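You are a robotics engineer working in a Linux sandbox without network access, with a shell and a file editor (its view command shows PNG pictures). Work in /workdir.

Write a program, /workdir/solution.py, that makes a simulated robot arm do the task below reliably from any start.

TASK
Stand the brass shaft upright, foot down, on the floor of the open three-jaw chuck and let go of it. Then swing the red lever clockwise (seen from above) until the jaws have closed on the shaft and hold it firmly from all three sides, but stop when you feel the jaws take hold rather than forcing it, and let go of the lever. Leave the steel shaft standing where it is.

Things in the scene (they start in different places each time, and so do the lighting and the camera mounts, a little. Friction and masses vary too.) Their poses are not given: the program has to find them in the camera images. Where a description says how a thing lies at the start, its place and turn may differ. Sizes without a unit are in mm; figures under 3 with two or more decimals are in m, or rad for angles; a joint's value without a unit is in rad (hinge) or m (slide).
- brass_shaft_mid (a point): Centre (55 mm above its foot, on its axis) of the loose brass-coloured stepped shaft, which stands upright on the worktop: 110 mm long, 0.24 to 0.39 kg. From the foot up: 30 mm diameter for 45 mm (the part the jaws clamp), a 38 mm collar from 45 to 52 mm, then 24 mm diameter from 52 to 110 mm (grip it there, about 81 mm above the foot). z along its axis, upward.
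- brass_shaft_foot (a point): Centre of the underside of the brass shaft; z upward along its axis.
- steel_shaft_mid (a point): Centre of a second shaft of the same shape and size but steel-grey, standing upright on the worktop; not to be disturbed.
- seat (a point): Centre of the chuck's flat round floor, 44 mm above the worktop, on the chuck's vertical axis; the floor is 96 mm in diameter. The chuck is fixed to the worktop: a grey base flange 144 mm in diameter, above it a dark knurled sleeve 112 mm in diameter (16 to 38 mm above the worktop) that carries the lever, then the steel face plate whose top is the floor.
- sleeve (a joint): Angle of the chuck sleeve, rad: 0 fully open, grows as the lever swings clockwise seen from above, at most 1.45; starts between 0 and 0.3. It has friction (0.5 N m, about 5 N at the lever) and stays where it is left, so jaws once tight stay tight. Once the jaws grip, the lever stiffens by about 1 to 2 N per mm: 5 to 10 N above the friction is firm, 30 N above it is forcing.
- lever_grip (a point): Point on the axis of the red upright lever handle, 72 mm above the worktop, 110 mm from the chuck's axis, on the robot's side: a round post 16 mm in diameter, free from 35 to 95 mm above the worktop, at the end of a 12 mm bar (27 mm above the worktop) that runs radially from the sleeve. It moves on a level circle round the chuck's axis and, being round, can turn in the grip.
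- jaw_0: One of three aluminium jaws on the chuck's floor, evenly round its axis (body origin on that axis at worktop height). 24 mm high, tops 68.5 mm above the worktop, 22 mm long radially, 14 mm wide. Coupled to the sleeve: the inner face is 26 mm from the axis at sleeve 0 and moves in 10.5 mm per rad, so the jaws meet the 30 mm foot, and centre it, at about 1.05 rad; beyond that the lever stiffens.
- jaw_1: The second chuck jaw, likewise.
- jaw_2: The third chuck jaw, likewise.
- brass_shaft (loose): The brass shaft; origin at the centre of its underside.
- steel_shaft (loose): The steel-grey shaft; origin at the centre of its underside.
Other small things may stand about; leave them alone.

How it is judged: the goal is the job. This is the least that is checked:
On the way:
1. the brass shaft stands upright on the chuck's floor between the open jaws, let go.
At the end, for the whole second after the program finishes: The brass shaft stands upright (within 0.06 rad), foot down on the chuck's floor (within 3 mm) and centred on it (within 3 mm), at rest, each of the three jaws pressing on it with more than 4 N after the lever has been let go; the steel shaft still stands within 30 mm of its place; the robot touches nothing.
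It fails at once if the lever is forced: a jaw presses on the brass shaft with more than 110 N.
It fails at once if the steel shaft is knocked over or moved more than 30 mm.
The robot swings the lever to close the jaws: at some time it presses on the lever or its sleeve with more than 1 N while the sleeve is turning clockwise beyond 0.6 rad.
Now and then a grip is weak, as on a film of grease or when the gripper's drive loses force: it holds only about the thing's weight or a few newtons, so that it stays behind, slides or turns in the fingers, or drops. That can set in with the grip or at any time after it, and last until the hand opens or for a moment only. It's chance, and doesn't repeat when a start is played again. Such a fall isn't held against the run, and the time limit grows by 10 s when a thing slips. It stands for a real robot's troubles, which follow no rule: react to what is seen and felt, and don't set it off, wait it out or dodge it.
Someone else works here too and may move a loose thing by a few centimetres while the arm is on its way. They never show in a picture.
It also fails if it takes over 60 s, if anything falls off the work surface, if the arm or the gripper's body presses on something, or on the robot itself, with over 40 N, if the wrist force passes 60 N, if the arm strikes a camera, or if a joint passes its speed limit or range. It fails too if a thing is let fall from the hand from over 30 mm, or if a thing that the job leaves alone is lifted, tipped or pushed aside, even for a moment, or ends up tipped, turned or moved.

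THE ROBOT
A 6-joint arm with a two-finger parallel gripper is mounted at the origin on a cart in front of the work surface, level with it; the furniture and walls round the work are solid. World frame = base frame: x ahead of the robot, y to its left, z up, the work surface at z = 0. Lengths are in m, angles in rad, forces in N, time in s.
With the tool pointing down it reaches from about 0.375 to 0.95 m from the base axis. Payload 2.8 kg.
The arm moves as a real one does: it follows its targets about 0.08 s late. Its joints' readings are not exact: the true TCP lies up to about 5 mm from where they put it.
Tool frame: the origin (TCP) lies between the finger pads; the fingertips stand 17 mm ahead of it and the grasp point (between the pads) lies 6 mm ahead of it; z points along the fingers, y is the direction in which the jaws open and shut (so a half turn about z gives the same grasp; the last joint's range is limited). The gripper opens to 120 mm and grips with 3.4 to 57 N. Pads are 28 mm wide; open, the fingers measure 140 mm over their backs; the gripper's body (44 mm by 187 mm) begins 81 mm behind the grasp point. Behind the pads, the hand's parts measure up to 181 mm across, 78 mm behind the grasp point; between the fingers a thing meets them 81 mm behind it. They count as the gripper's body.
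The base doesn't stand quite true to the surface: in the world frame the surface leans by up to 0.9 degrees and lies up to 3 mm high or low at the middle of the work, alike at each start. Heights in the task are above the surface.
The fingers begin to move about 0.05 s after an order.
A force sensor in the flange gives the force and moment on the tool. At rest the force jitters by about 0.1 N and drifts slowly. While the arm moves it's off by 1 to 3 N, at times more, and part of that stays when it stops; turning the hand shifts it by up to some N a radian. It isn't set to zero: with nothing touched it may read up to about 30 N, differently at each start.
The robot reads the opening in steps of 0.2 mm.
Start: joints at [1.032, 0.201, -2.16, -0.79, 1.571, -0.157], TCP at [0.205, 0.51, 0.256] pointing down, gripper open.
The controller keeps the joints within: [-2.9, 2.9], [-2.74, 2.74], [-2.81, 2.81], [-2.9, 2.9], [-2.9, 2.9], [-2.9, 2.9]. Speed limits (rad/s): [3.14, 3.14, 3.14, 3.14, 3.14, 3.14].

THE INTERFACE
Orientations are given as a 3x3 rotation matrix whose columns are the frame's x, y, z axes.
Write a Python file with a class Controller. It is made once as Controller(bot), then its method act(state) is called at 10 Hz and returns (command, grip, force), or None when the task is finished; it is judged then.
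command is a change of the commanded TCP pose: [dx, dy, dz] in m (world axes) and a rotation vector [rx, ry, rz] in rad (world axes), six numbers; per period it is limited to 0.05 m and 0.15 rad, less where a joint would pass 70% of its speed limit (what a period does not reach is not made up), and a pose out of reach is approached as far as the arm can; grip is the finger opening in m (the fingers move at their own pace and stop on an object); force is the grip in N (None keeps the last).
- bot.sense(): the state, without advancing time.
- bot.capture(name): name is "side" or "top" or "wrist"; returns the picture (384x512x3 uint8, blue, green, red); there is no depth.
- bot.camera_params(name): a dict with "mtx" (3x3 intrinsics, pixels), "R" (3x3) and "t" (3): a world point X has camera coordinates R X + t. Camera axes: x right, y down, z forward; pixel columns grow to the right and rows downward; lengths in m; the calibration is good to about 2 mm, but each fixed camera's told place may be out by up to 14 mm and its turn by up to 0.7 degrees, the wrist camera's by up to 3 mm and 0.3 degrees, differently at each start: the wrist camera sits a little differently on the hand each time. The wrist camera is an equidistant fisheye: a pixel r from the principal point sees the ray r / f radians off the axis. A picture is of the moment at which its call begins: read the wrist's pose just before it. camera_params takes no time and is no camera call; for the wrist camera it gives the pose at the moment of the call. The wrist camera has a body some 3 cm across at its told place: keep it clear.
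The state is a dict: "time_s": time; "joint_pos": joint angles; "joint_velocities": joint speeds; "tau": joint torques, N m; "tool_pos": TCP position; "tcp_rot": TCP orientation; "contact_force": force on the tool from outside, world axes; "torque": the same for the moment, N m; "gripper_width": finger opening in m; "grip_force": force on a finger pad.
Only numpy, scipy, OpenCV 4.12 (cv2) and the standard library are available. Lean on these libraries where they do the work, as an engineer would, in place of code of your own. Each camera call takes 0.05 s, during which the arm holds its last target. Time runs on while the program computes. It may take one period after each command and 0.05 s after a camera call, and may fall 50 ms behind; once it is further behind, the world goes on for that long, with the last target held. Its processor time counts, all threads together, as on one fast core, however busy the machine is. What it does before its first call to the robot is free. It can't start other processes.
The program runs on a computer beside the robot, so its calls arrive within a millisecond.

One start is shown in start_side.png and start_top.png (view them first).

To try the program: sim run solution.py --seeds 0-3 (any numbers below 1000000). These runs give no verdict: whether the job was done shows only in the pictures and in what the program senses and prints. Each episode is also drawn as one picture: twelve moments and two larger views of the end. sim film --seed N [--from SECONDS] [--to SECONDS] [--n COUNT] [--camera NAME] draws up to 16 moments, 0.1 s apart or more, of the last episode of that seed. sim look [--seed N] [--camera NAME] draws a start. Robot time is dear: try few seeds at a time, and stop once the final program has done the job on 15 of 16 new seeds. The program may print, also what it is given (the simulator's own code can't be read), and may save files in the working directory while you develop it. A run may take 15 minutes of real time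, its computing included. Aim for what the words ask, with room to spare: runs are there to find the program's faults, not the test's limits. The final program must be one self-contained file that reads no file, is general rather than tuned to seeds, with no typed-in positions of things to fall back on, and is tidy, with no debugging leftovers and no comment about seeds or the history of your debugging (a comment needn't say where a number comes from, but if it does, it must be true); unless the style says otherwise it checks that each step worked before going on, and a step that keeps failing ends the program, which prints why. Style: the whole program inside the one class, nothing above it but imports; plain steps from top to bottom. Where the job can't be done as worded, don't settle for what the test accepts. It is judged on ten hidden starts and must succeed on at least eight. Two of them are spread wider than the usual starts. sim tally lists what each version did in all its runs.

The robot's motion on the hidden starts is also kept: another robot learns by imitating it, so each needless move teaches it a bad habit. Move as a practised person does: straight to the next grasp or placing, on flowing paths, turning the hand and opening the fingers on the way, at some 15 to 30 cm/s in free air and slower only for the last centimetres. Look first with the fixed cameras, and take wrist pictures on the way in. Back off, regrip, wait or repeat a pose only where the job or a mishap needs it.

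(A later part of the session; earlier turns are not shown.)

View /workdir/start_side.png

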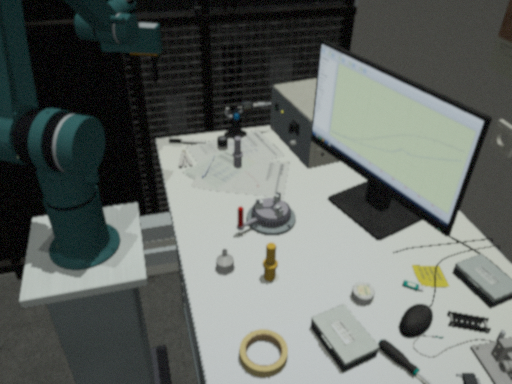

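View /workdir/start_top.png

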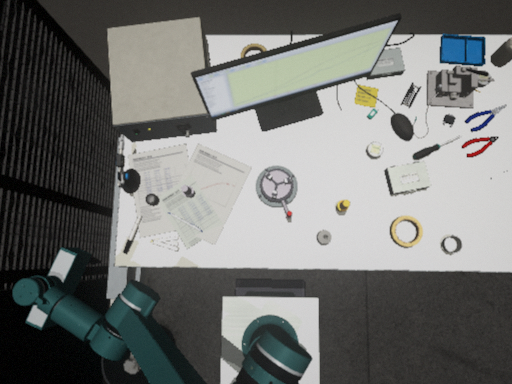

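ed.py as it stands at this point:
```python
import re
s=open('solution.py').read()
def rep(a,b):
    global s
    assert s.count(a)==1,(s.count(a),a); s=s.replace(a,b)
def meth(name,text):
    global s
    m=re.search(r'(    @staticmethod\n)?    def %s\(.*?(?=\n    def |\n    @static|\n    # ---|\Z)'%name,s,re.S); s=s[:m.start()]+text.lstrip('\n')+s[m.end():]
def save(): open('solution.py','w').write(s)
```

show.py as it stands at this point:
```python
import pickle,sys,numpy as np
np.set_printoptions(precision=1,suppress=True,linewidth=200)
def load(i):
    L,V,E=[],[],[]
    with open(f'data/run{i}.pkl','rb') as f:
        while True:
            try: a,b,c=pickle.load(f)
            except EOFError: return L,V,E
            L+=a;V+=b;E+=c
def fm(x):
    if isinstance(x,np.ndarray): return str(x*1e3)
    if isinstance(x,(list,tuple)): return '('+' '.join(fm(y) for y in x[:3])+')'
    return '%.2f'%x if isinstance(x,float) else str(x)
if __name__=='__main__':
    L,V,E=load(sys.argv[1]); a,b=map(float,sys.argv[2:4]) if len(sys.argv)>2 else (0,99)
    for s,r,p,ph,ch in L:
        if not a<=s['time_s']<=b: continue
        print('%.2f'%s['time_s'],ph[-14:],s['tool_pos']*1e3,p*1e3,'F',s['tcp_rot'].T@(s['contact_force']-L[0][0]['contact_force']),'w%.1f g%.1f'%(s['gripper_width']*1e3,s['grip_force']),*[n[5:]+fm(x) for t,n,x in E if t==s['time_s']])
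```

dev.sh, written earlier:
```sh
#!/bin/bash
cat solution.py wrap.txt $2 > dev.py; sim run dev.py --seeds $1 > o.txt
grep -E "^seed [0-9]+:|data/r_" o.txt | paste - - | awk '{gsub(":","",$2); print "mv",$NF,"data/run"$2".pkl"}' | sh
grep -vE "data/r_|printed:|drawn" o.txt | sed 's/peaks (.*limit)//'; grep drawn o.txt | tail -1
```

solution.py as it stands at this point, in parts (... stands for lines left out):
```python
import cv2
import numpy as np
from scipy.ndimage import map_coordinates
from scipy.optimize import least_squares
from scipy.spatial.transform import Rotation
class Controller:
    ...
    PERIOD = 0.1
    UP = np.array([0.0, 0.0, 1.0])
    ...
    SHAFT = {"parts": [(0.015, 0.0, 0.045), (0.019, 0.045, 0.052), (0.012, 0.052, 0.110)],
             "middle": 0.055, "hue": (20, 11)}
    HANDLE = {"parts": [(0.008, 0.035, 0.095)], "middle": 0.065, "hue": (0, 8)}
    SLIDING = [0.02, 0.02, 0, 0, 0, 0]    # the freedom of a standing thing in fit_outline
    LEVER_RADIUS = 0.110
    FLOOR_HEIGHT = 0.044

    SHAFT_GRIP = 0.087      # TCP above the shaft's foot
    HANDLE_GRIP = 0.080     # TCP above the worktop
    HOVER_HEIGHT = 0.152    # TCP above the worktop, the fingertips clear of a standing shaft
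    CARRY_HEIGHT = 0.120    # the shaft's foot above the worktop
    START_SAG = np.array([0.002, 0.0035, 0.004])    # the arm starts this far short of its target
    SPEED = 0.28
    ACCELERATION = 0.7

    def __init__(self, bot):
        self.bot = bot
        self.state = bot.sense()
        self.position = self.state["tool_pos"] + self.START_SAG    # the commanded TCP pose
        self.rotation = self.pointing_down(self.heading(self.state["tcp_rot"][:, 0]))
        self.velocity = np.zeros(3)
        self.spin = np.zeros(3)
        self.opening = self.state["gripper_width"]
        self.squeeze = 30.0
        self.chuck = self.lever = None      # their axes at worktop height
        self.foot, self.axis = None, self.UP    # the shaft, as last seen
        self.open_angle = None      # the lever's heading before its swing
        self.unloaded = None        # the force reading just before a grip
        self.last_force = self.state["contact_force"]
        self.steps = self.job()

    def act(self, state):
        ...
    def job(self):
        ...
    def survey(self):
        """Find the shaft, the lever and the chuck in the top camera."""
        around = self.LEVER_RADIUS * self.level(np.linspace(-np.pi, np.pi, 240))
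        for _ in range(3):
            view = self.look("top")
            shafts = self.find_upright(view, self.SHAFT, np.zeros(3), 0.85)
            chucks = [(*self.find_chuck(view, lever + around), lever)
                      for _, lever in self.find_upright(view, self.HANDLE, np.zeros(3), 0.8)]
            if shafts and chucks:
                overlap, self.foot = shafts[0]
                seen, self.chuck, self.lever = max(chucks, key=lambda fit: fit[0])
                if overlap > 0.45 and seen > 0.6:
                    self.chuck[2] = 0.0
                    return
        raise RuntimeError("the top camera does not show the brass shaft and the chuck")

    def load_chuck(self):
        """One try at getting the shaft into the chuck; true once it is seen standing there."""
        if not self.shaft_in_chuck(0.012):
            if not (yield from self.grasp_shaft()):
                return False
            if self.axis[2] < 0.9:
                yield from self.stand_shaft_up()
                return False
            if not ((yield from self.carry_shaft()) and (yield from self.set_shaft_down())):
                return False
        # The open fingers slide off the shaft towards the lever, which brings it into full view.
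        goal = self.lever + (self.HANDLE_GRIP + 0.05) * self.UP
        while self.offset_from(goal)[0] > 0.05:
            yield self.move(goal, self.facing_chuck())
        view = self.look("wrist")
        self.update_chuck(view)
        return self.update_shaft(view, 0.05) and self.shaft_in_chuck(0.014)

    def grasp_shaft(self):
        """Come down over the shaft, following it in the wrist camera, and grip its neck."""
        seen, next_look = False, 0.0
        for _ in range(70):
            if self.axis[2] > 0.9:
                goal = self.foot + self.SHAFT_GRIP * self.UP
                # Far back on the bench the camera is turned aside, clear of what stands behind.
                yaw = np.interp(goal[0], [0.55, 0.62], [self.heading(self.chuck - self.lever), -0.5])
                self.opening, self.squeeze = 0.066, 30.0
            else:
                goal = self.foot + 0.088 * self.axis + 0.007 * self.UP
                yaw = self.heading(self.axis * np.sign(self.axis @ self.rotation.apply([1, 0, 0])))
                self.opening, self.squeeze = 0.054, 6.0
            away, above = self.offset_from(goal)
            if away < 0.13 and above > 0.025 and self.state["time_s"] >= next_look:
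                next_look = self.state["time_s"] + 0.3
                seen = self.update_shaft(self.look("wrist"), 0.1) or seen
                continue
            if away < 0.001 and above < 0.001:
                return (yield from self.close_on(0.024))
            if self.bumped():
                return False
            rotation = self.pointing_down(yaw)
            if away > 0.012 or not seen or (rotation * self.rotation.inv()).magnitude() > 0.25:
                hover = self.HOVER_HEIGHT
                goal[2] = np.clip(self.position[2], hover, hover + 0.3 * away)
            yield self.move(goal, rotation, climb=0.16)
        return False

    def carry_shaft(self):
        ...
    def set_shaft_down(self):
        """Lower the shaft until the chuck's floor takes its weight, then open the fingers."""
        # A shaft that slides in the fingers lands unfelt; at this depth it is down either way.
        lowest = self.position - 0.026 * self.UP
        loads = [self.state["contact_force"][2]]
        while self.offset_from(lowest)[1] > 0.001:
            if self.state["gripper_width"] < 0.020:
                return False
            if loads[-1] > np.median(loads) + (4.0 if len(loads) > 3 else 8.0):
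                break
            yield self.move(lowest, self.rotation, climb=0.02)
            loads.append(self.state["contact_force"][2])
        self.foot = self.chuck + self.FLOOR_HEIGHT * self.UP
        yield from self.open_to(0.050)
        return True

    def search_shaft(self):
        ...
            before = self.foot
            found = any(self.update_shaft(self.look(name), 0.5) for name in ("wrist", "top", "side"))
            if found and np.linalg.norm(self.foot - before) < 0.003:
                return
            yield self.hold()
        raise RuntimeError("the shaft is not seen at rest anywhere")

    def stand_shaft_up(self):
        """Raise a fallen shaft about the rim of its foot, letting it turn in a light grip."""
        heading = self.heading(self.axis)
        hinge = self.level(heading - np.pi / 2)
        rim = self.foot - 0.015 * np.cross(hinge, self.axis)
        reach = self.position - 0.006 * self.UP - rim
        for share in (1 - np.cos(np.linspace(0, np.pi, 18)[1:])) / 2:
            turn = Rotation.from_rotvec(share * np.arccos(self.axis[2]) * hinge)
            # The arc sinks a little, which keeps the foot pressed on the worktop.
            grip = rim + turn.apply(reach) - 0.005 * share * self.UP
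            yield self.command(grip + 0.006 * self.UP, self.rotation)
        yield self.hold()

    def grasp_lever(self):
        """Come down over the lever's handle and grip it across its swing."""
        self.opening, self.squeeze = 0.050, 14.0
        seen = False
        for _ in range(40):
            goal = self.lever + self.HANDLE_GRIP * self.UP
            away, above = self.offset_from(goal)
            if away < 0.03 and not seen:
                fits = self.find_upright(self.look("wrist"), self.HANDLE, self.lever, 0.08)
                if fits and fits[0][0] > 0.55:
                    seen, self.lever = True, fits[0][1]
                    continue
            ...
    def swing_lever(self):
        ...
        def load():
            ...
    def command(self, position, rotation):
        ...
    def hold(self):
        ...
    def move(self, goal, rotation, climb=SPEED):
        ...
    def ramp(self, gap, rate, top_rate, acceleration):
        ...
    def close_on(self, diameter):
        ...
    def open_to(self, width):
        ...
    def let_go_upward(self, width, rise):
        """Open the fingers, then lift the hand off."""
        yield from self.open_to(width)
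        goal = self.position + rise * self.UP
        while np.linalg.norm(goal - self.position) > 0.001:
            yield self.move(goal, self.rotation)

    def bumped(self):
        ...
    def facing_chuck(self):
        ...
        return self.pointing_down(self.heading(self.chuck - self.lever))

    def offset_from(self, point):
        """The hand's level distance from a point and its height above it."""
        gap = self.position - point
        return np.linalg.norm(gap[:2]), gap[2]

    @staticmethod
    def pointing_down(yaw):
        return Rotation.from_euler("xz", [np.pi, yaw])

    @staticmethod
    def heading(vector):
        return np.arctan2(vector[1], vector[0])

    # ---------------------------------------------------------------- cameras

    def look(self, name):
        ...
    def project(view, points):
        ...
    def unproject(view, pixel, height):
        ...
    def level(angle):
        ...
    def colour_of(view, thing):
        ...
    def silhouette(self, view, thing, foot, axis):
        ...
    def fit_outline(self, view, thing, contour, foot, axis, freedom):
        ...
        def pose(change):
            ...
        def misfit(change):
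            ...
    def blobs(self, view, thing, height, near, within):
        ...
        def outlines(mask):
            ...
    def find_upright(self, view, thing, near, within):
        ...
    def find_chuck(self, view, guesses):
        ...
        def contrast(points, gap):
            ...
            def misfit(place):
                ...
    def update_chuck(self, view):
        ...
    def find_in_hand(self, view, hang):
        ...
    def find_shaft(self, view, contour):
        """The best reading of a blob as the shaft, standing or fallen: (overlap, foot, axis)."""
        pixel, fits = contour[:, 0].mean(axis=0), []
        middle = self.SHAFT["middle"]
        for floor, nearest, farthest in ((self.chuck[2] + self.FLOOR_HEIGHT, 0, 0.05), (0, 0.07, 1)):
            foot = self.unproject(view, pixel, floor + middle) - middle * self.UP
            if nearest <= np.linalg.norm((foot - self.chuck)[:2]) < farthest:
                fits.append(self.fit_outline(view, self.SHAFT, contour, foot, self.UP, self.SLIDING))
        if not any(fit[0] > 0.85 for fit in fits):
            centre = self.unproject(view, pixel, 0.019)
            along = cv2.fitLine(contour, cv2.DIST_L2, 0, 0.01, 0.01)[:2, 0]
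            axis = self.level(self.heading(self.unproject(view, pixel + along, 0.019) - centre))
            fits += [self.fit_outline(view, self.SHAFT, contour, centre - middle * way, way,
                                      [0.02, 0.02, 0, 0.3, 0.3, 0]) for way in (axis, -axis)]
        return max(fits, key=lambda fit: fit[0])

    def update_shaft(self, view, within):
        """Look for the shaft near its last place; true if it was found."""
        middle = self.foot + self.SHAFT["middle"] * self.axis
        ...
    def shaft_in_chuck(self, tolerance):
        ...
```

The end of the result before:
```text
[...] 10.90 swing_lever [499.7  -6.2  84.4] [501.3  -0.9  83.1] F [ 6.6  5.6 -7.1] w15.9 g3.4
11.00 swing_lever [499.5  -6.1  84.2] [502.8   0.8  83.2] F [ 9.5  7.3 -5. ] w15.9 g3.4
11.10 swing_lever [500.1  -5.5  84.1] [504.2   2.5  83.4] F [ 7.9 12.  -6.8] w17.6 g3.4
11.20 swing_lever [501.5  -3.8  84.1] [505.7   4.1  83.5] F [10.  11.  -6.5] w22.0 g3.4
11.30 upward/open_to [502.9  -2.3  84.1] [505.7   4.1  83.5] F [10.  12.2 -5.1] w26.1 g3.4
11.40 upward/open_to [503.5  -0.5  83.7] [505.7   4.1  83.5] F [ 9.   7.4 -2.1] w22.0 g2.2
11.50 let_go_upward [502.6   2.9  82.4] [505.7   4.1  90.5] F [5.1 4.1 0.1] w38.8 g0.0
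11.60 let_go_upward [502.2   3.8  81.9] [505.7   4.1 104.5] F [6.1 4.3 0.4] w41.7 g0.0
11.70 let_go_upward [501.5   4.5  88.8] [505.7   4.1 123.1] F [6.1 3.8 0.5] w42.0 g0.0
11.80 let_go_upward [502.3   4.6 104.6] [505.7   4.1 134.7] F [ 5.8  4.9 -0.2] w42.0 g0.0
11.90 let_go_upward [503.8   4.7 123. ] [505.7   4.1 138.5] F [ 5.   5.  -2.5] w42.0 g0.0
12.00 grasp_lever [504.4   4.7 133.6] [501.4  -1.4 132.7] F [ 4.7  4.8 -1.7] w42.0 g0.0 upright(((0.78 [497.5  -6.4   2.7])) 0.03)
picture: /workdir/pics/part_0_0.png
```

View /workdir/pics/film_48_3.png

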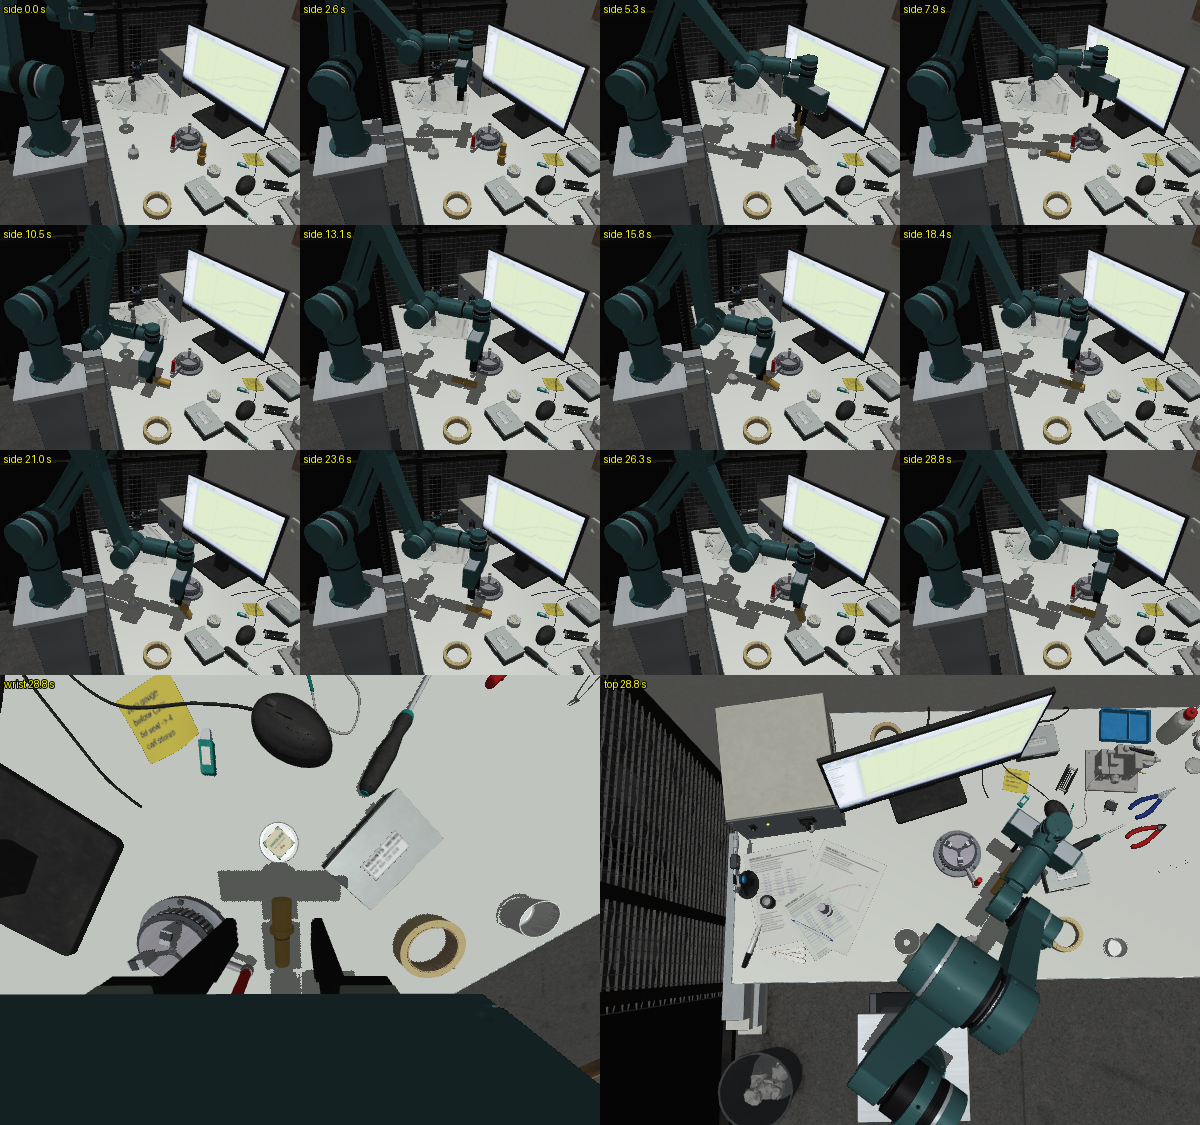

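```bash
cd /workdir; python3 - <<'E'
from ed import *
meth('stand_shaft_up','''
    def stand_shaft_up(self):
        """Lift a fallen shaft so that it swings down in a light grip, and stand it on the worktop."""
        hinge = self.level(self.heading(self.axis) - np.pi / 2)
        spot = (self.foot + self.SHAFT["middle"] * self.axis) * (1 - self.UP)
        height = self.FALLEN_GRIP + 0.018
        lifted = spot + height * self.UP
        if np.linalg.norm(spot - self.chuck) < 0.095:
            lifted[2] += 0.10
            spot = self.first_place
        yield from self.move_to(lifted, self.rotation, climb=0.09)
        yield self.hold()
        self.squeeze = 30.0
        yield self.hold()
        # Friction in the pads leaves it hanging short of plumb; leaning the hand makes that up.
        rotation = Rotation.from_rotvec(0.26 * hinge) * self.rotation
        yield from self.move_to(spot + lifted[2] * self.UP, rotation)
        yield from self.move_to(spot + height * self.UP, rotation)
        yield from self.set_shaft_down()
''')
rep('''        goal = self.position + rise * self.UP
        while np.linalg.norm(goal - self.position) > 0.001:
            yield self.move(goal, self.rotation)
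''','''        yield from self.move_to(self.position + rise * self.UP, self.rotation)
''')
rep('''    def ramp(''','''    def move_to(self, goal, rotation, climb=SPEED):
        while np.linalg.norm(goal - self.position) > 0.001 or self.turn_left(rotation) > 0.01:
            yield self.move(goal, rotation, climb)

    def ramp(''')
rep('''    @staticmethod
    def pointing_down''','''    def turn_left(self, rotation):
        """The angle that the hand has still to turn."""
        return (rotation * self.rotation.inv()).magnitude()

    @staticmethod
    def pointing_down''')
rep("(rotation * self.rotation.inv()).magnitude() > 0.25","self.turn_left(rotation) > 0.25")
import ed; ed.s=ed.s.replace('turn_left','angle_from')
rep("0.088 * self.axis","self.FALLEN_GRIP * self.axis"); rep("0.054, 6.0","0.054, 4.0")
rep("    HANDLE_GRIP =","    FALLEN_GRIP = 0.094     # the grip's distance from the foot of a fallen shaft\n    HANDLE_GRIP =")
rep("        self.foot = self.chuck + self.FLOOR_HEIGHT * self.UP\n","")
rep("""self.set_shaft_down())):
                return False
""","""self.set_shaft_down())):
                return False
            self.foot = self.chuck + self.FLOOR_HEIGHT * self.UP
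""")
rep("until the chuck's floor takes its weight","until what is under it takes its weight")
rep("                    self.chuck[2] = 0.0\n","                    self.chuck[2] = 0.0\n                    self.first_place = self.foot\n")
rep("        self.open_angle = None ","        self.first_place = None     # where the shaft stood at the start\n        self.open_angle = None ")
a=ed.s.index("        if not any(fit[0] > 0.85"); b=ed.s.index("        return max(fits, key=lambda fit: fit[0])\n\n    def update_shaft")
ed.s=ed.s[:a]+'''        if not any(fit[0] > 0.85 for fit in fits):
            # Fallen on the chuck it may lie at any height and slant; elsewhere it lies level.
            on_chuck = np.linalg.norm((self.unproject(view, pixel, 0.05) - self.chuck)[:2]) < 0.1
            height = 0.05 if on_chuck else 0.019
            freedom = [0.02, 0.02, 0.02 * on_chuck, 0.3, 0.3, 0.3 * on_chuck]
            centre = self.unproject(view, pixel, height)
            along = cv2.fitLine(contour, cv2.DIST_L2, 0, 0.01, 0.01)[:2, 0]
            axis = self.level(self.heading(self.unproject(view, pixel + along, height) - centre))
            fits += [self.fit_outline(view, self.SHAFT, contour, centre - middle * way, way, freedom)
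                     for way in (axis, -axis)]
'''+ed.s[b:]
save()
E
sed -i 's/self.n<=40/self.n<=40 and not getattr(self,"over",0)/; s/^        return r/        if r is not None and self.n and r[1]>.03: self.over=1\n        return r/' i_lever.txt
./dev.sh 0-5 i_drop.txt; ./dev.sh 6-7 i_lever.txt
```

```text
seed 0: ran (25.25 s, 0.05 s of it while the program computed)
  : {'wrist_N': 16.18, 'joint_speed': 0.5}
    The jaws hold: 6.9 N above the lever's friction.
    Done: the shaft is clamped in the chuck.
seed 1: ran (34.28 s, 1.38 s of it while the program computed)
  : {'wrist_N': 58.78, 'joint_speed': 0.55}
    Stopped: the shaft could not be stood in the chuck.
seed 2: ran (25.15 s, 0.1 s of it while the program computed)
  : {'wrist_N': 13.95, 'joint_speed': 0.5}; upsets: ['brass_shaft was moved 19 mm at 3.2 s']
    The jaws hold: 6.5 N above the lever's friction.
    Done: the shaft is clamped in the chuck.
seed 3: ran (25.5 s, 1.05 s of it while the program computed)
  : {'wrist_N': 22.52, 'joint_speed': 0.53}; upsets: ['brass_shaft was moved 25 mm at 2.7 s']
    The jaws hold: 6.3 N above the lever's friction.
    Done: the shaft is clamped in the chuck.
seed 4: ran (28.48 s, 0.48 s of it while the program computed)
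  : {'wrist_N': 17.65, 'joint_speed': 0.5}
    The jaws hold: 7.8 N above the lever's friction.
    Done: the shaft is clamped in the chuck.
seed 5: ran (26.16 s, 0.16 s of it while the program computed)
  : {'wrist_N': 20.02, 'joint_speed': 0.55}
    The jaws hold: 6.3 N above the lever's friction.
    Done: the shaft is clamped in the chuck.
6 run
seed 5 drawn, picture: /workdir/pics/film_58_5.png
seed 6: ran (13.55 s)
  : {'wrist_N': 19.82, 'joint_speed': 0.5}
    The jaws hold: 8.0 N above the lever's friction.
    Done: the shaft is clamped in the chuck.
seed 7: ran (16.55 s)
  : {'wrist_N': 20.45, 'joint_speed': 0.5}
    The jaws hold: 6.1 N above the lever's friction.
    Done: the shaft is clamped in the chuck.
2 run
seed 7 drawn, picture: /workdir/pics/film_60_7.png
```

```bash
cd /workdir; python3 show.py 1 5.5 20 | cut -c1-175 | awk 'NR%2==0 || /shaft\(/'; sim film --seed 1 --from 5.5 --to 21 --n 16
```

```bash
cd /workdir; cp $(ls -t pics/part_* | head -1) pics/z.png
```

View /workdir/pics/z.png

```text
5.71 ck/carry_shaft [ 440.7 -300.7  207.8] [ 451.4 -249.7  207.9] F [-4.2 -0.2  1.2] w31.5 g0.0
5.91 upward/open_to [ 450.8 -243.9  206.1] [ 460.4 -205.1  207.9] F [-2.2 -2.6  0.5] w5.1 g0.0
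6.11 upward/open_to [ 458.9 -204.4  206.4] [ 461.8 -198.3  207.9] F [-1.3 -3.   0.4] w32.7 g0.0
6.21 search_shaft [ 460.7 -199.2  207.1] [ 461.8 -198.3  207.9] F [-2.1 -2.2 -0.4] w58.8 g0.0 shaft((0.20 [ 357.8 -350.2   19. ] [ 593.  -805.2    0. ]) 0.08) shaft((0.69 [ 41
6.87 search_shaft [ 462.  -198.2  208.1] [ 461.8 -198.3  207.9] F [-2.  -1.3  0. ] w65.9 g0.0 shaft((0.19 [ 445.2 -456.1   19. ] [-670.   742.3    0. ]) 0.10) shaft((0.75 [ 41
7.12 ck/grasp_shaft [ 462.  -198.1  208.1] [ 454.8 -198.9  200.9] F [-2.1 -1.1 -0.3] w65.9 g0.0 shaft((0.19 [ 445.  -457.5   19. ] [-659.4  751.8    0. ]) 0.09) shaft((0.75 [ 
7.40 ck/grasp_shaft [ 461.3 -197.8  208.1] [ 440.8 -200.1  186.9] F [-2.5  0.3 -1.1] w60.3 g0.0
7.50 ck/grasp_shaft [ 454.7 -197.7  202.7] [ 419.9 -201.9  173.7] F [-1.5  0.4 -3.4] w54.7 g0.0 shaft((0.68 [ 416.8 -294.1   19. ] [-312.9  949.8    0. ]) 0.08)
7.65 ck/grasp_shaft [ 437.9 -198.7  187.8] [ 402.  -203.5  163.7] F [-1.5  1.3 -2.9] w53.9 g0.0
7.85 ck/grasp_shaft [ 401.6 -201.4  165.3] [ 388.4 -206.6  153. ] F [-0.3 -2.8  0.1] w53.9 g0.0 shaft((0.74 [ 418.3 -295.7   19. ] [-318.3  948.     0. ]) 0.09)
8.10 ck/grasp_shaft [ 391.3 -204.8  156.7] [ 388.4 -206.6  152. ] F [ 0.3 -1.  -0.5] w53.9 g0.0
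8.20 ck/grasp_shaft [ 391.3 -205.   155.9] [ 388.4 -206.6  152. ] F [2.3 0.1 0.4] w53.9 g0.0 shaft((0.06 [ 432.4 -263.9   -0. ] [   0.    0. 1000.]) 0.09) shaft((0.55 [ 418.9 
8.42 ck/grasp_shaft [ 391.  -205.3  155.5] [ 388.4 -206.6  152. ] F [ 1.5  0.9 -0.9] w53.9 g0.0
8.52 ck/grasp_shaft [ 391.  -205.4  155.4] [ 388.4 -206.6  152. ] F [ 1.9  0.6 -0.5] w53.9 g0.0 shaft((0.71 [ 418.9 -297.4   19. ] [-308.5  951.2    0. ]) 0.08)
8.67 ck/grasp_shaft [ 390.9 -205.4  155.3] [ 388.4 -206.6  145. ] F [ 2.3  1.2 -0.1] w53.9 g0.0
8.87 ck/grasp_shaft [ 392.4 -206.3  146.3] [ 390.9 -208.7  115. ] F [ 2.3  2.2 -1.7] w53.9 g0.0 shaft((0.86 [ 420.4 -298.    19. ] [-314.1  949.4    0. ]) 0.09)
9.12 ck/grasp_shaft [ 391.5 -205.6  113.1] [ 390.9 -208.7   83. ] F [4.2 2.4 0.3] w53.9 g0.0
9.22 ck/grasp_shaft [ 391.7 -205.9   97.1] [ 391.5 -209.3   67. ] F [ 3.1  3.9 -1.4] w53.9 g0.0 shaft((0.88 [ 421.1 -298.6   19. ] [-314.7  949.2    0. ]) 0.06)
9.37 ck/grasp_shaft [ 391.7 -205.4   80.4] [ 391.5 -209.3   51. ] F [ 2.1  4.1 -3.1] w53.9 g0.0
9.57 ck/grasp_shaft [ 392.1 -206.5   48.8] [ 391.5 -209.3   26.9] F [ 3.1  3.7 -1. ] w53.9 g0.0
9.77 shaft/close_on [ 390.8 -205.9   27.3] [ 391.5 -209.3   26.9] F [2.9 2.2 0.3] w47.8 g0.0
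9.97 aft_up/move_to [ 392.2 -208.2   28.1] [ 393.7 -216.    33.9] F [3.2 2.5 0.3] w23.9 g4.0
10.17 aft_up/move_to [ 393.6 -217.3   33.6] [ 402.1 -241.4   51.9] F [4.8 3.7 1.4] w23.9 g4.0
10.37 aft_up/move_to [ 402.2 -242.3   53.1] [ 403.8 -246.4   69.9] F [0.7 3.3 1.1] w23.9 g4.0
10.57 aft_up/move_to [ 404.6 -247.    71.4] [ 403.8 -246.4   87.9] F [2.4 3.2 3.1] w23.9 g4.0
10.77 aft_up/move_to [ 406.5 -248.7   90.6] [ 403.8 -246.4  105.9] F [2.7 2.7 2.4] w23.9 g4.0
10.97 stand_shaft_up [ 406.3 -248.5  108. ] [ 403.8 -246.4  112. ] F [2.5 3.6 1.2] w23.9 g4.0
11.17 aft_up/move_to [ 404.4 -247.1  112. ] [ 403.8 -246.4  112. ] F [1.8 3.1 2.8] w23.4 g30.0
11.37 aft_up/move_to [ 399.8 -243.   108.6] [ 403.8 -246.4  112. ] F [ 2.3  4.3 -0.9] w23.4 g30.0
11.57 aft_up/move_to [ 400.2 -243.9  109.3] [ 403.8 -246.4  112. ] F [0.5 3.1 3.6] w23.4 g30.0
11.77 set_shaft_down [ 400.5 -244.5  109.5] [ 403.8 -246.4  108. ] F [0.2 3.2 4.5] w23.4 g30.0
11.97 set_shaft_down [ 401.6 -244.4  107.8] [ 403.8 -246.4  104. ] F [-0.2  3.3  3.5] w23.4 g30.0
12.17 t_down/open_to [ 404.  -246.2  104.9] [ 403.8 -246.4  104. ] F [1.  3.6 1.5] w29.5 g0.0
12.37 upward/move_to [ 403.6 -245.8  104.1] [ 403.8 -246.4  111. ] F [1.3 2.8 1.3] w55.9 g0.0
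12.57 upward/move_to [ 402.6 -244.8  111.1] [ 403.8 -246.4  141.3] F [2.1 3.4 1.8] w65.9 g0.0
12.77 upward/move_to [ 404.8 -246.8  142.3] [ 403.8 -246.4  152. ] F [ 1.3  2.1 -1. ] w65.9 g0.0
12.87 search_shaft [ 404.9 -246.8  150.2] [ 403.8 -246.4  152. ] F [1.7 4.2 0.4] w65.9 g0.0 shaft((0.27 [ 801.1 -277.1   19. ] [ 948.7 -316.1    0. ]) 0.10) shaft((0.84 [ 411.
13.07 search_shaft [ 403.5 -245.7  150.6] [ 403.8 -246.4  152. ] F [1.6 3.4 0.9] w65.9 g0.0 shaft((0.22 [ 888.7 -307.8   19. ] [-934.9  354.8    0. ]) 0.08) shaft((0.34 [ 451.
13.32 ck/grasp_shaft [ 403.7 -245.8  151.5] [ 408.3 -251.7  152. ] F [1.8 3.5 1.1] w65.9 g0.0 shaft((0.24 [ 896.8 -308.1   19. ] [-949.4  314.2    0. ]) 0.06) shaft((0.24 [ 44
13.60 ck/grasp_shaft [ 404.5 -246.7  152.4] [ 417.3 -262.4  152. ] F [1.5 2.9 1.9] w60.3 g0.0
13.70 ck/grasp_shaft [ 410.3 -256.5  155.1] [ 430.9 -278.4  152. ] F [0.8 2.5 1.9] w54.7 g0.0 shaft((0.66 [ 411.  -243.6   19. ] [ 581.6 -813.5    0. ]) 0.06)
13.85 ck/grasp_shaft [ 420.3 -269.   154.4] [ 446.7 -297.   152. ] F [3.7 4.3 3. ] w53.9 g0.0
14.05 ck/grasp_shaft [ 448.9 -301.8  154. ] [ 465.4 -317.2  152. ] F [ 0.9  3.6 -1.4] w53.9 g0.0 shaft((0.91 [ 411.8 -242.9   19. ] [ 589.1 -808.     0. ]) 0.06)
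14.30 ck/grasp_shaft [ 475.2 -309.3  152.6] [ 467.2 -318.9  131. ] F [ 2.1  5.5 -1.5] w53.9 g0.0
14.40 ck/grasp_shaft [ 478.2 -308.3  142.9] [ 467.2 -318.9  115. ] F [ 3.6  5.2 -1.6] w53.9 g0.0 shaft((0.93 [ 412.  -242.8   19. ] [ 587.7 -809.     0. ]) 0.07)
14.55 ck/grasp_shaft [ 480.3 -309.8  129.1] [ 467.2 -318.9   99. ] F [ 3.3  5.9 -2.1] w53.9 g0.0
14.75 ck/grasp_shaft [ 480.2 -310.5   97.4] [ 467.6 -319.    67. ] F [ 1.6  4.7 -0.1] w53.9 g0.0 shaft((0.94 [ 412.1 -243.1   19. ] [ 589.4 -807.8    0. ]) 0.06)
15.00 ck/grasp_shaft [ 477.6 -307.9   63.3] [ 467.6 -319.    35.5] F [ 1.8  4.4 -0.4] w53.9 g0.0
15.20 shaft/close_on [ 476.7 -307.1   32.4] [ 467.6 -319.    26.9] F [2.7 4.1 2.4] w53.9 g0.0
15.40 shaft/close_on [ 477.6 -308.1   27. ] [ 467.6 -319.    26.9] F [ 2.5  4.3 -1.5] w28.8 g3.4
15.60 aft_up/move_to [ 477.5 -308.    26.8] [ 463.4 -313.3   33.9] F [ 2.1  3.9 -0. ] w26.1 g3.7
15.80 aft_up/move_to [ 473.  -300.8   35.5] [ 447.7 -291.7   51.9] F [0.6 4.9 2.7] w23.9 g4.1
16.00 aft_up/move_to [ 458.  -279.6   53.2] [ 444.6 -287.5   69.9] F [2.8 4.4 2. ] w23.9 g4.0
16.20 aft_up/move_to [ 456.3 -277.3   73. ] [ 444.6 -287.5   87.9] F [3.8 3.9 1.9] w23.9 g4.0
16.40 aft_up/move_to [ 455.4 -276.4   91. ] [ 444.6 -287.5  105.9] F [3.2 4.6 2.1] w23.9 g4.0
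16.60 stand_shaft_up [ 455.2 -276.2  108.4] [ 444.6 -287.5  112. ] F [3.1 4.8 2.4] w23.9 g4.0
16.80 aft_up/move_to [ 454.3 -275.5  112.1] [ 444.6 -287.5  112. ] F [3.4 4.  3.8] w23.4 g30.0
17.00 aft_up/move_to [ 455.7 -277.7  115.7] [ 444.6 -287.5  112. ] F [2.3 4.4 1.1] w23.4 g30.0
17.20 aft_up/move_to [ 454.7 -276.5  113.4] [ 444.6 -287.5  112. ] F [5.8 4.9 2.9] w23.4 g30.0
17.40 set_shaft_down [ 454.6 -276.1  111.7] [ 444.6 -287.5  108. ] F [4.1 4.7 1.7] w23.4 g30.0
17.60 set_shaft_down [ 454.5 -276.3  108.4] [ 444.6 -287.5  104. ] F [4.3 4.9 0.5] w23.4 g30.0
17.80 t_down/open_to [ 454.2 -276.   104.8] [ 444.6 -287.5  104. ] F [ 3.7  4.8 -2. ] w29.5 g0.0
18.00 upward/move_to [ 454.1 -275.8  104.2] [ 444.6 -287.5  111. ] F [ 3.6  4.6 -2.2] w55.9 g0.0
18.20 upward/move_to [ 454.9 -276.5  112. ] [ 444.6 -287.5  141.3] F [ 3.1  5.2 -0.9] w65.9 g0.0
18.40 upward/move_to [ 457.1 -278.   144.4] [ 444.6 -287.5  152. ] F [ 2.1  5.5 -2.6] w65.9 g0.0
18.50 search_shaft [ 457.2 -278.   152.4] [ 444.6 -287.5  152. ] F [ 3.4  4.8 -3.6] w65.9 g0.0 shaft((0.58 [ 840.2 -274.1   19. ] [-305.5 -952.2    0. ]) 0.07) shaft((0.32 [ 3
18.74 search_shaft [ 454.8 -276.3  151.1] [ 444.6 -287.5  152. ] F [ 3.1  4.9 -1.5] w65.9 g0.0 shaft((0.56 [ 841.1 -275.7   19. ] [-380.4 -924.8    0. ]) 0.06) shaft((0.32 [ 4
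18.89 search_shaft [ 454.7 -276.3  151.6] [ 444.6 -287.5  152. ] F [ 2.9  4.5 -1.5] w65.9 g0.0 shaft((0.57 [ 841.6 -278.7   19. ] [-419.1 -907.9    0. ]) 0.07) shaft((0.31 [ 3
19.11 search_shaft [ 454.7 -276.2  152. ] [ 444.6 -287.5  152. ] F [ 2.6  4.2 -1.3] w65.9 g0.0 shaft((0.57 [ 840.7 -277.2   19. ] [-376.5 -926.4    0. ]) 0.07) shaft((0.29 [ 3
19.38 search_shaft [ 454.6 -276.2  152.1] [ 444.6 -287.5  152. ] F [ 2.5  4.4 -1.4] w65.9 g0.0 shaft((0.57 [ 840.7 -277.2   19. ] [-376.3 -926.5    0. ]) 0.08) shaft((0.37 [ 3
19.60 search_shaft [ 454.6 -276.2  152.1] [ 444.6 -287.5  152. ] F [ 2.5  4.6 -1.5] w65.9 g0.0 shaft((0.57 [ 840.7 -277.2   19. ] [-376.3 -926.5    0. ]) 0.05) shaft((0.36 [ 3
19.75 ck/grasp_shaft [ 454.6 -276.2  152.1] [ 450.6 -291.1  152. ] F [ 2.5  4.5 -1.4] w65.9 g0.0 shaft((0.58 [ 839.2 -280.2   19. ] [-375. -927.    0.]) 0.06) shaft((0.30 [ 39
picture: /workdir/pics/part_1_1.png
```

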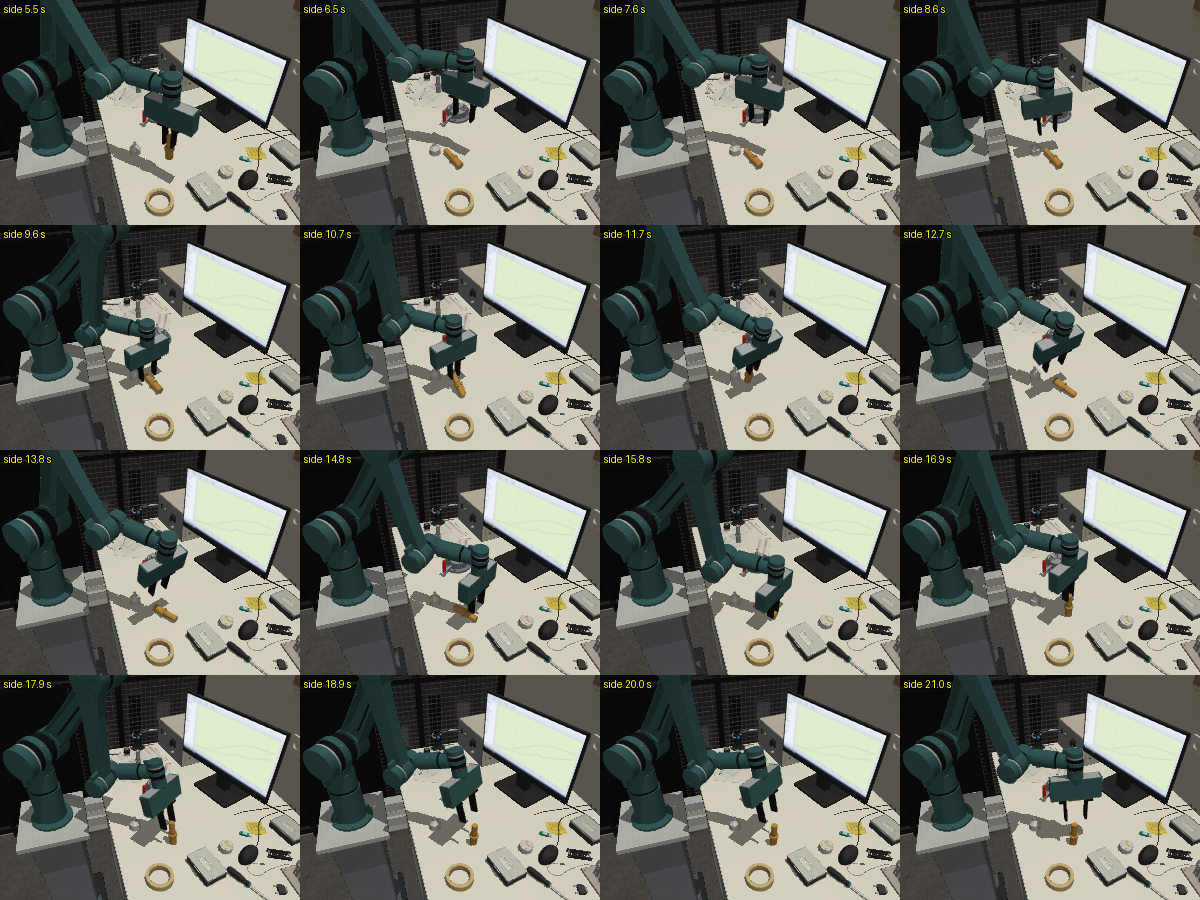

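```bash
cd /workdir; cat > t6.py <<'E'
import numpy as np,sys
from show import load
for i in sys.argv[1:]:
    L,V,E=load(i); F=np.array([np.linalg.norm(s['contact_force']-L[0][0]['contact_force']) for s,*_ in L]); k=F.argmax()
    off=[(L[j][0]['tool_pos']-L[j][2])*1e3 for j in range(len(L)-1) if 'close_on' in L[j][3] and 'close_on' not in L[j+1][3]]
    ch={s['time_s']:(c,ph) for s,r,p,ph,c in L}
    S=[(x[0][0],(x[0][1]-ch[t][0])[:2]*1e3) for t,n,x in E if n=='find_shaft' and ('lever' in ch[t][1] or ch[t][1]=='')]
    G={}
    for t,n,x in E:
        if n=='find_shaft' and 'grasp_shaft' in ch[t][1]: G[t]=max(G.get(t,0),x[0][0])
    U=[x[0][0][0] if x[0] else 0 for t,n,x in E if n=='find_upright']; C=[x[0][0] for t,n,x in E if n=='find_chuck']
    print(i,'F%.0f@%.1f %s'%(F[k],L[k][0]['time_s'],L[k][3][-11:]),*off[:2],'seat',*['%.2f %.1f'%(a,np.linalg.norm(b)) for a,b in S],'appr %.2f-%.2f'%(min(G.values()),max(G.values())),'up',*['%.2f'%u for u in U],'ch %.2f'%min(C),'slow',sum(l[3].endswith('set_shaft_down') for l in L))
E
python3 t6.py 1 $(seq 11 22); python3 show.py 1 20 25 | cut -c1-250 | awk 'NR%2==0 || /shaft\(/'
```

```text
1 F60@25.7 own/open_to [ 1.  -0.6  0.8] [0.7 1.9 1.2] seat 0.94 169.5 appr 0.32-0.94 up 0.81 0.45 ch 0.68 slow 15
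11 F24@7.5 swing_lever [2.1 0.1 0.7] [-0.6  1.7  0.4] seat 0.91 3.0 0.92 4.2 appr 0.76-0.83 up 0.75 0.51 0.75 ch 0.46 slow 3
12 F15@11.3 ard/open_to [ 1.4 -0.   1.8] [0.3 0.7 1.4] seat 0.93 2.9 0.91 1.7 appr 0.88-0.90 up 0.76 0.41 0.79 ch 0.74 slow 6
13 F20@10.1 swing_lever [0.7 0.5 0.6] [-0.3  1.7  1.2] seat 0.96 0.7 0.92 3.4 appr 0.91-0.92 up 0.78 0.48 0.84 ch 0.68 slow 4
14 F22@8.7 swing_lever [ 2.2 -0.   0.9] [-0.1  0.1  1.4] seat 0.94 2.4 0.91 3.0 appr 0.83-0.91 up 0.76 0.60 0.85 ch 0.68 slow 5
15 F16@9.2 ard/open_to [ 1.5 -0.3  0.5] [ 0.2 -0.3  1. ] seat 0.95 1.7 0.91 2.7 appr 0.74-0.83 up 0.77 0.42 0.83 ch 0.50 slow 4
16 F17@9.6 swing_lever [0.8 0.4 1.7] [0.  0.7 1.3] seat 0.94 1.6 0.91 2.2 appr 0.76-0.95 up 0.76 0.50 0.84 ch 0.79 slow 5
17 F24@8.1 swing_lever [2.1 0.9 2.1] [0.3 0.4 1.2] seat 0.94 3.8 0.92 2.0 appr 0.85-0.87 up 0.72 0.38 0.85 ch 0.79 slow 6
18 F16@8.0 swing_lever [0.9 0.5 1.4] [0.1 1.4 1.1] seat 0.96 2.0 0.92 2.5 appr 0.84-0.88 up 0.73 0.55 0.83 ch 0.56 slow 5
19 F17@8.0 swing_lever [1.9 1.4 1. ] [-0.6  0.3  0.4] seat 0.95 3.1 0.93 1.1 appr 0.58-0.77 up 0.71 0.47 0.79 ch 0.42 slow 4
20 F26@7.8 swing_lever [1.  0.6 1.6] [-0.   0.5  1.2] seat 0.94 2.8 0.91 1.9 appr 0.87-0.90 up 0.73 0.58 0.85 ch 0.68 slow 5
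21 F18@8.6 swing_lever [1.1 0.3 0.6] [-0.2  0.8  1. ] seat 0.95 1.5 0.91 1.9 appr 0.86-0.90 up 0.71 0.39 0.82 ch 0.69 slow 4
22 F17@10.7 swing_lever [1.  1.8 0.7] [-0.8  0.2  1.1] seat 0.93 2.8 0.90 3.2 appr 0.82-0.84 up 0.79 0.40 0.81 ch 0.70 slow 5
20.13 ck/grasp_shaft [ 460.3 -278.9  149. ] [ 471.4 -305.8  152. ] F [ 5.5  3.3 -2.7] w65.9 g0.0 shaft((0.94 [ 474.2 -308.2   -0. ] [   0.    0. 1000.]) 0.02)
20.38 ck/grasp_shaft [ 478.9 -292.6  149.2] [ 474.2 -308.2  152. ] F [ 1.3  4.9 -2. ] w65.9 g0.0
20.48 ck/grasp_shaft [ 481.3 -294.5  149.2] [ 472.2 -308.1  152. ] F [ 2.9  2.9 -0.5] w65.9 g0.0 shaft((0.94 [ 472.2 -308.1   -0. ] [   0.    0. 1000.]) 0.02)
20.63 ck/grasp_shaft [ 480.5 -294.   149. ] [ 472.2 -308.1  152. ] F [ 1.8  1.4 -0.8] w65.9 g0.0
20.83 ck/grasp_shaft [ 479.4 -293.   149. ] [ 471.2 -307.7  152. ] F [ 1.5  1.2 -1.2] w65.9 g0.0 shaft((0.94 [ 471.2 -307.7   -0. ] [   0.    0. 1000.]) 0.02)
21.08 ck/grasp_shaft [ 479.1 -290.7  148.6] [ 471.2 -307.7  152. ] F [ 0.5  0.3 -0.4] w65.9 g0.0
21.18 ck/grasp_shaft [ 479.3 -290.7  148.9] [ 470.6 -306.6  152. ] F [1.1 0.2 0.7] w65.9 g0.0 shaft((0.91 [ 470.6 -306.6    0. ] [   0.    0. 1000.]) 0.01)
21.33 ck/grasp_shaft [ 479.1 -290.2  148.9] [ 470.6 -306.6  152. ] F [ 0.8 -0.4 -0.3] w65.9 g0.0
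21.53 ck/grasp_shaft [ 478.6 -289.4  148.8] [ 469.8 -306.   145. ] F [-0.7 -1.1 -1.1] w65.9 g0.0 shaft((0.94 [ 469.8 -306.    -0. ] [   0.    0. 1000.]) 0.02)
21.78 ck/grasp_shaft [ 479.2 -289.8  143.3] [ 469.8 -306.   115. ] F [-1.2 -0.3 -2. ] w65.9 g0.0
21.88 ck/grasp_shaft [ 478.3 -289.4  127.9] [ 469.9 -305.1   99. ] F [-3.4 -0.7 -0.6] w65.9 g0.0 shaft((0.21 [ 422.  -448.2   19. ] [-632.5  774.6    0. ]) 0.08) shaft((0.92 [ 469.9 -305.1   -0. ] [   0.    0. 1000.]) 0.01)
22.03 ck/grasp_shaft [ 479.7 -290.4  111.6] [ 469.9 -305.1   89.1] F [-1.3 -0.4 -1.6] w65.9 g0.0
22.23 shaft/close_on [ 478.5 -289.9   88.3] [ 469.9 -305.1   87. ] F [-1.7 -0.1  0.1] w65.9 g0.0
22.43 shaft/close_on [ 480.1 -292.9   88.1] [ 469.9 -305.1   87. ] F [-2.4 -0.9 -0.4] w34.9 g0.0
22.63 ck/carry_shaft [ 480.5 -293.7   88.1] [ 469.9 -305.1   94. ] F [-2.2 -2.9 -6.9] w23.4 g29.6
22.83 ck/carry_shaft [ 477.6 -292.1   92.2] [ 469.9 -305.1  129. ] F [-2.3 -2.2  5.4] w23.4 g29.6
23.08 ck/carry_shaft [ 478.5 -293.7  132.1] [ 470.9 -298.2  173. ] F [-2.2 -0.7  6. ] w23.4 g29.6
23.28 ck/carry_shaft [ 479.2 -286.5  175.6] [ 475.8 -263.5  203.9] F [-3.1 -1.   0.7] w23.4 g29.6
23.53 ck/carry_shaft [ 487.8 -251.2  206.5] [ 483.6 -208.1  205.7] F [-8.   3.9  3. ] w23.4 g29.7
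23.73 ck/carry_shaft [ 493.5 -192.1  203.6] [ 491.4 -152.6  205.7] F [-3.4 -1.5  4. ] w23.4 g29.6
23.98 ck/carry_shaft [ 501.8 -137.2  203.7] [499.2 -97.2 203.8] F [-5.7  2.9  1.7] w23.4 g29.7
24.18 ck/carry_shaft [509.7 -81.3 202. ] [507.  -41.7 203.8] F [-2.6 -0.7  1.2] w23.4 g29.6
24.43 ck/carry_shaft [515.9 -25.8 202.1] [516.6  13.5 202.4] F [-7.6  4.9  2.9] w23.4 g29.7
24.63 ck/carry_shaft [525.8  28.1 203.1] [523.1  51.  202.4] F [-2.3 -2.3  4.3] w23.4 g29.6
24.88 ck/carry_shaft [533.   62.2 201.9] [524.3  58.9 181.4] F [-2.8  1.7  0.4] w23.4 g29.6
```

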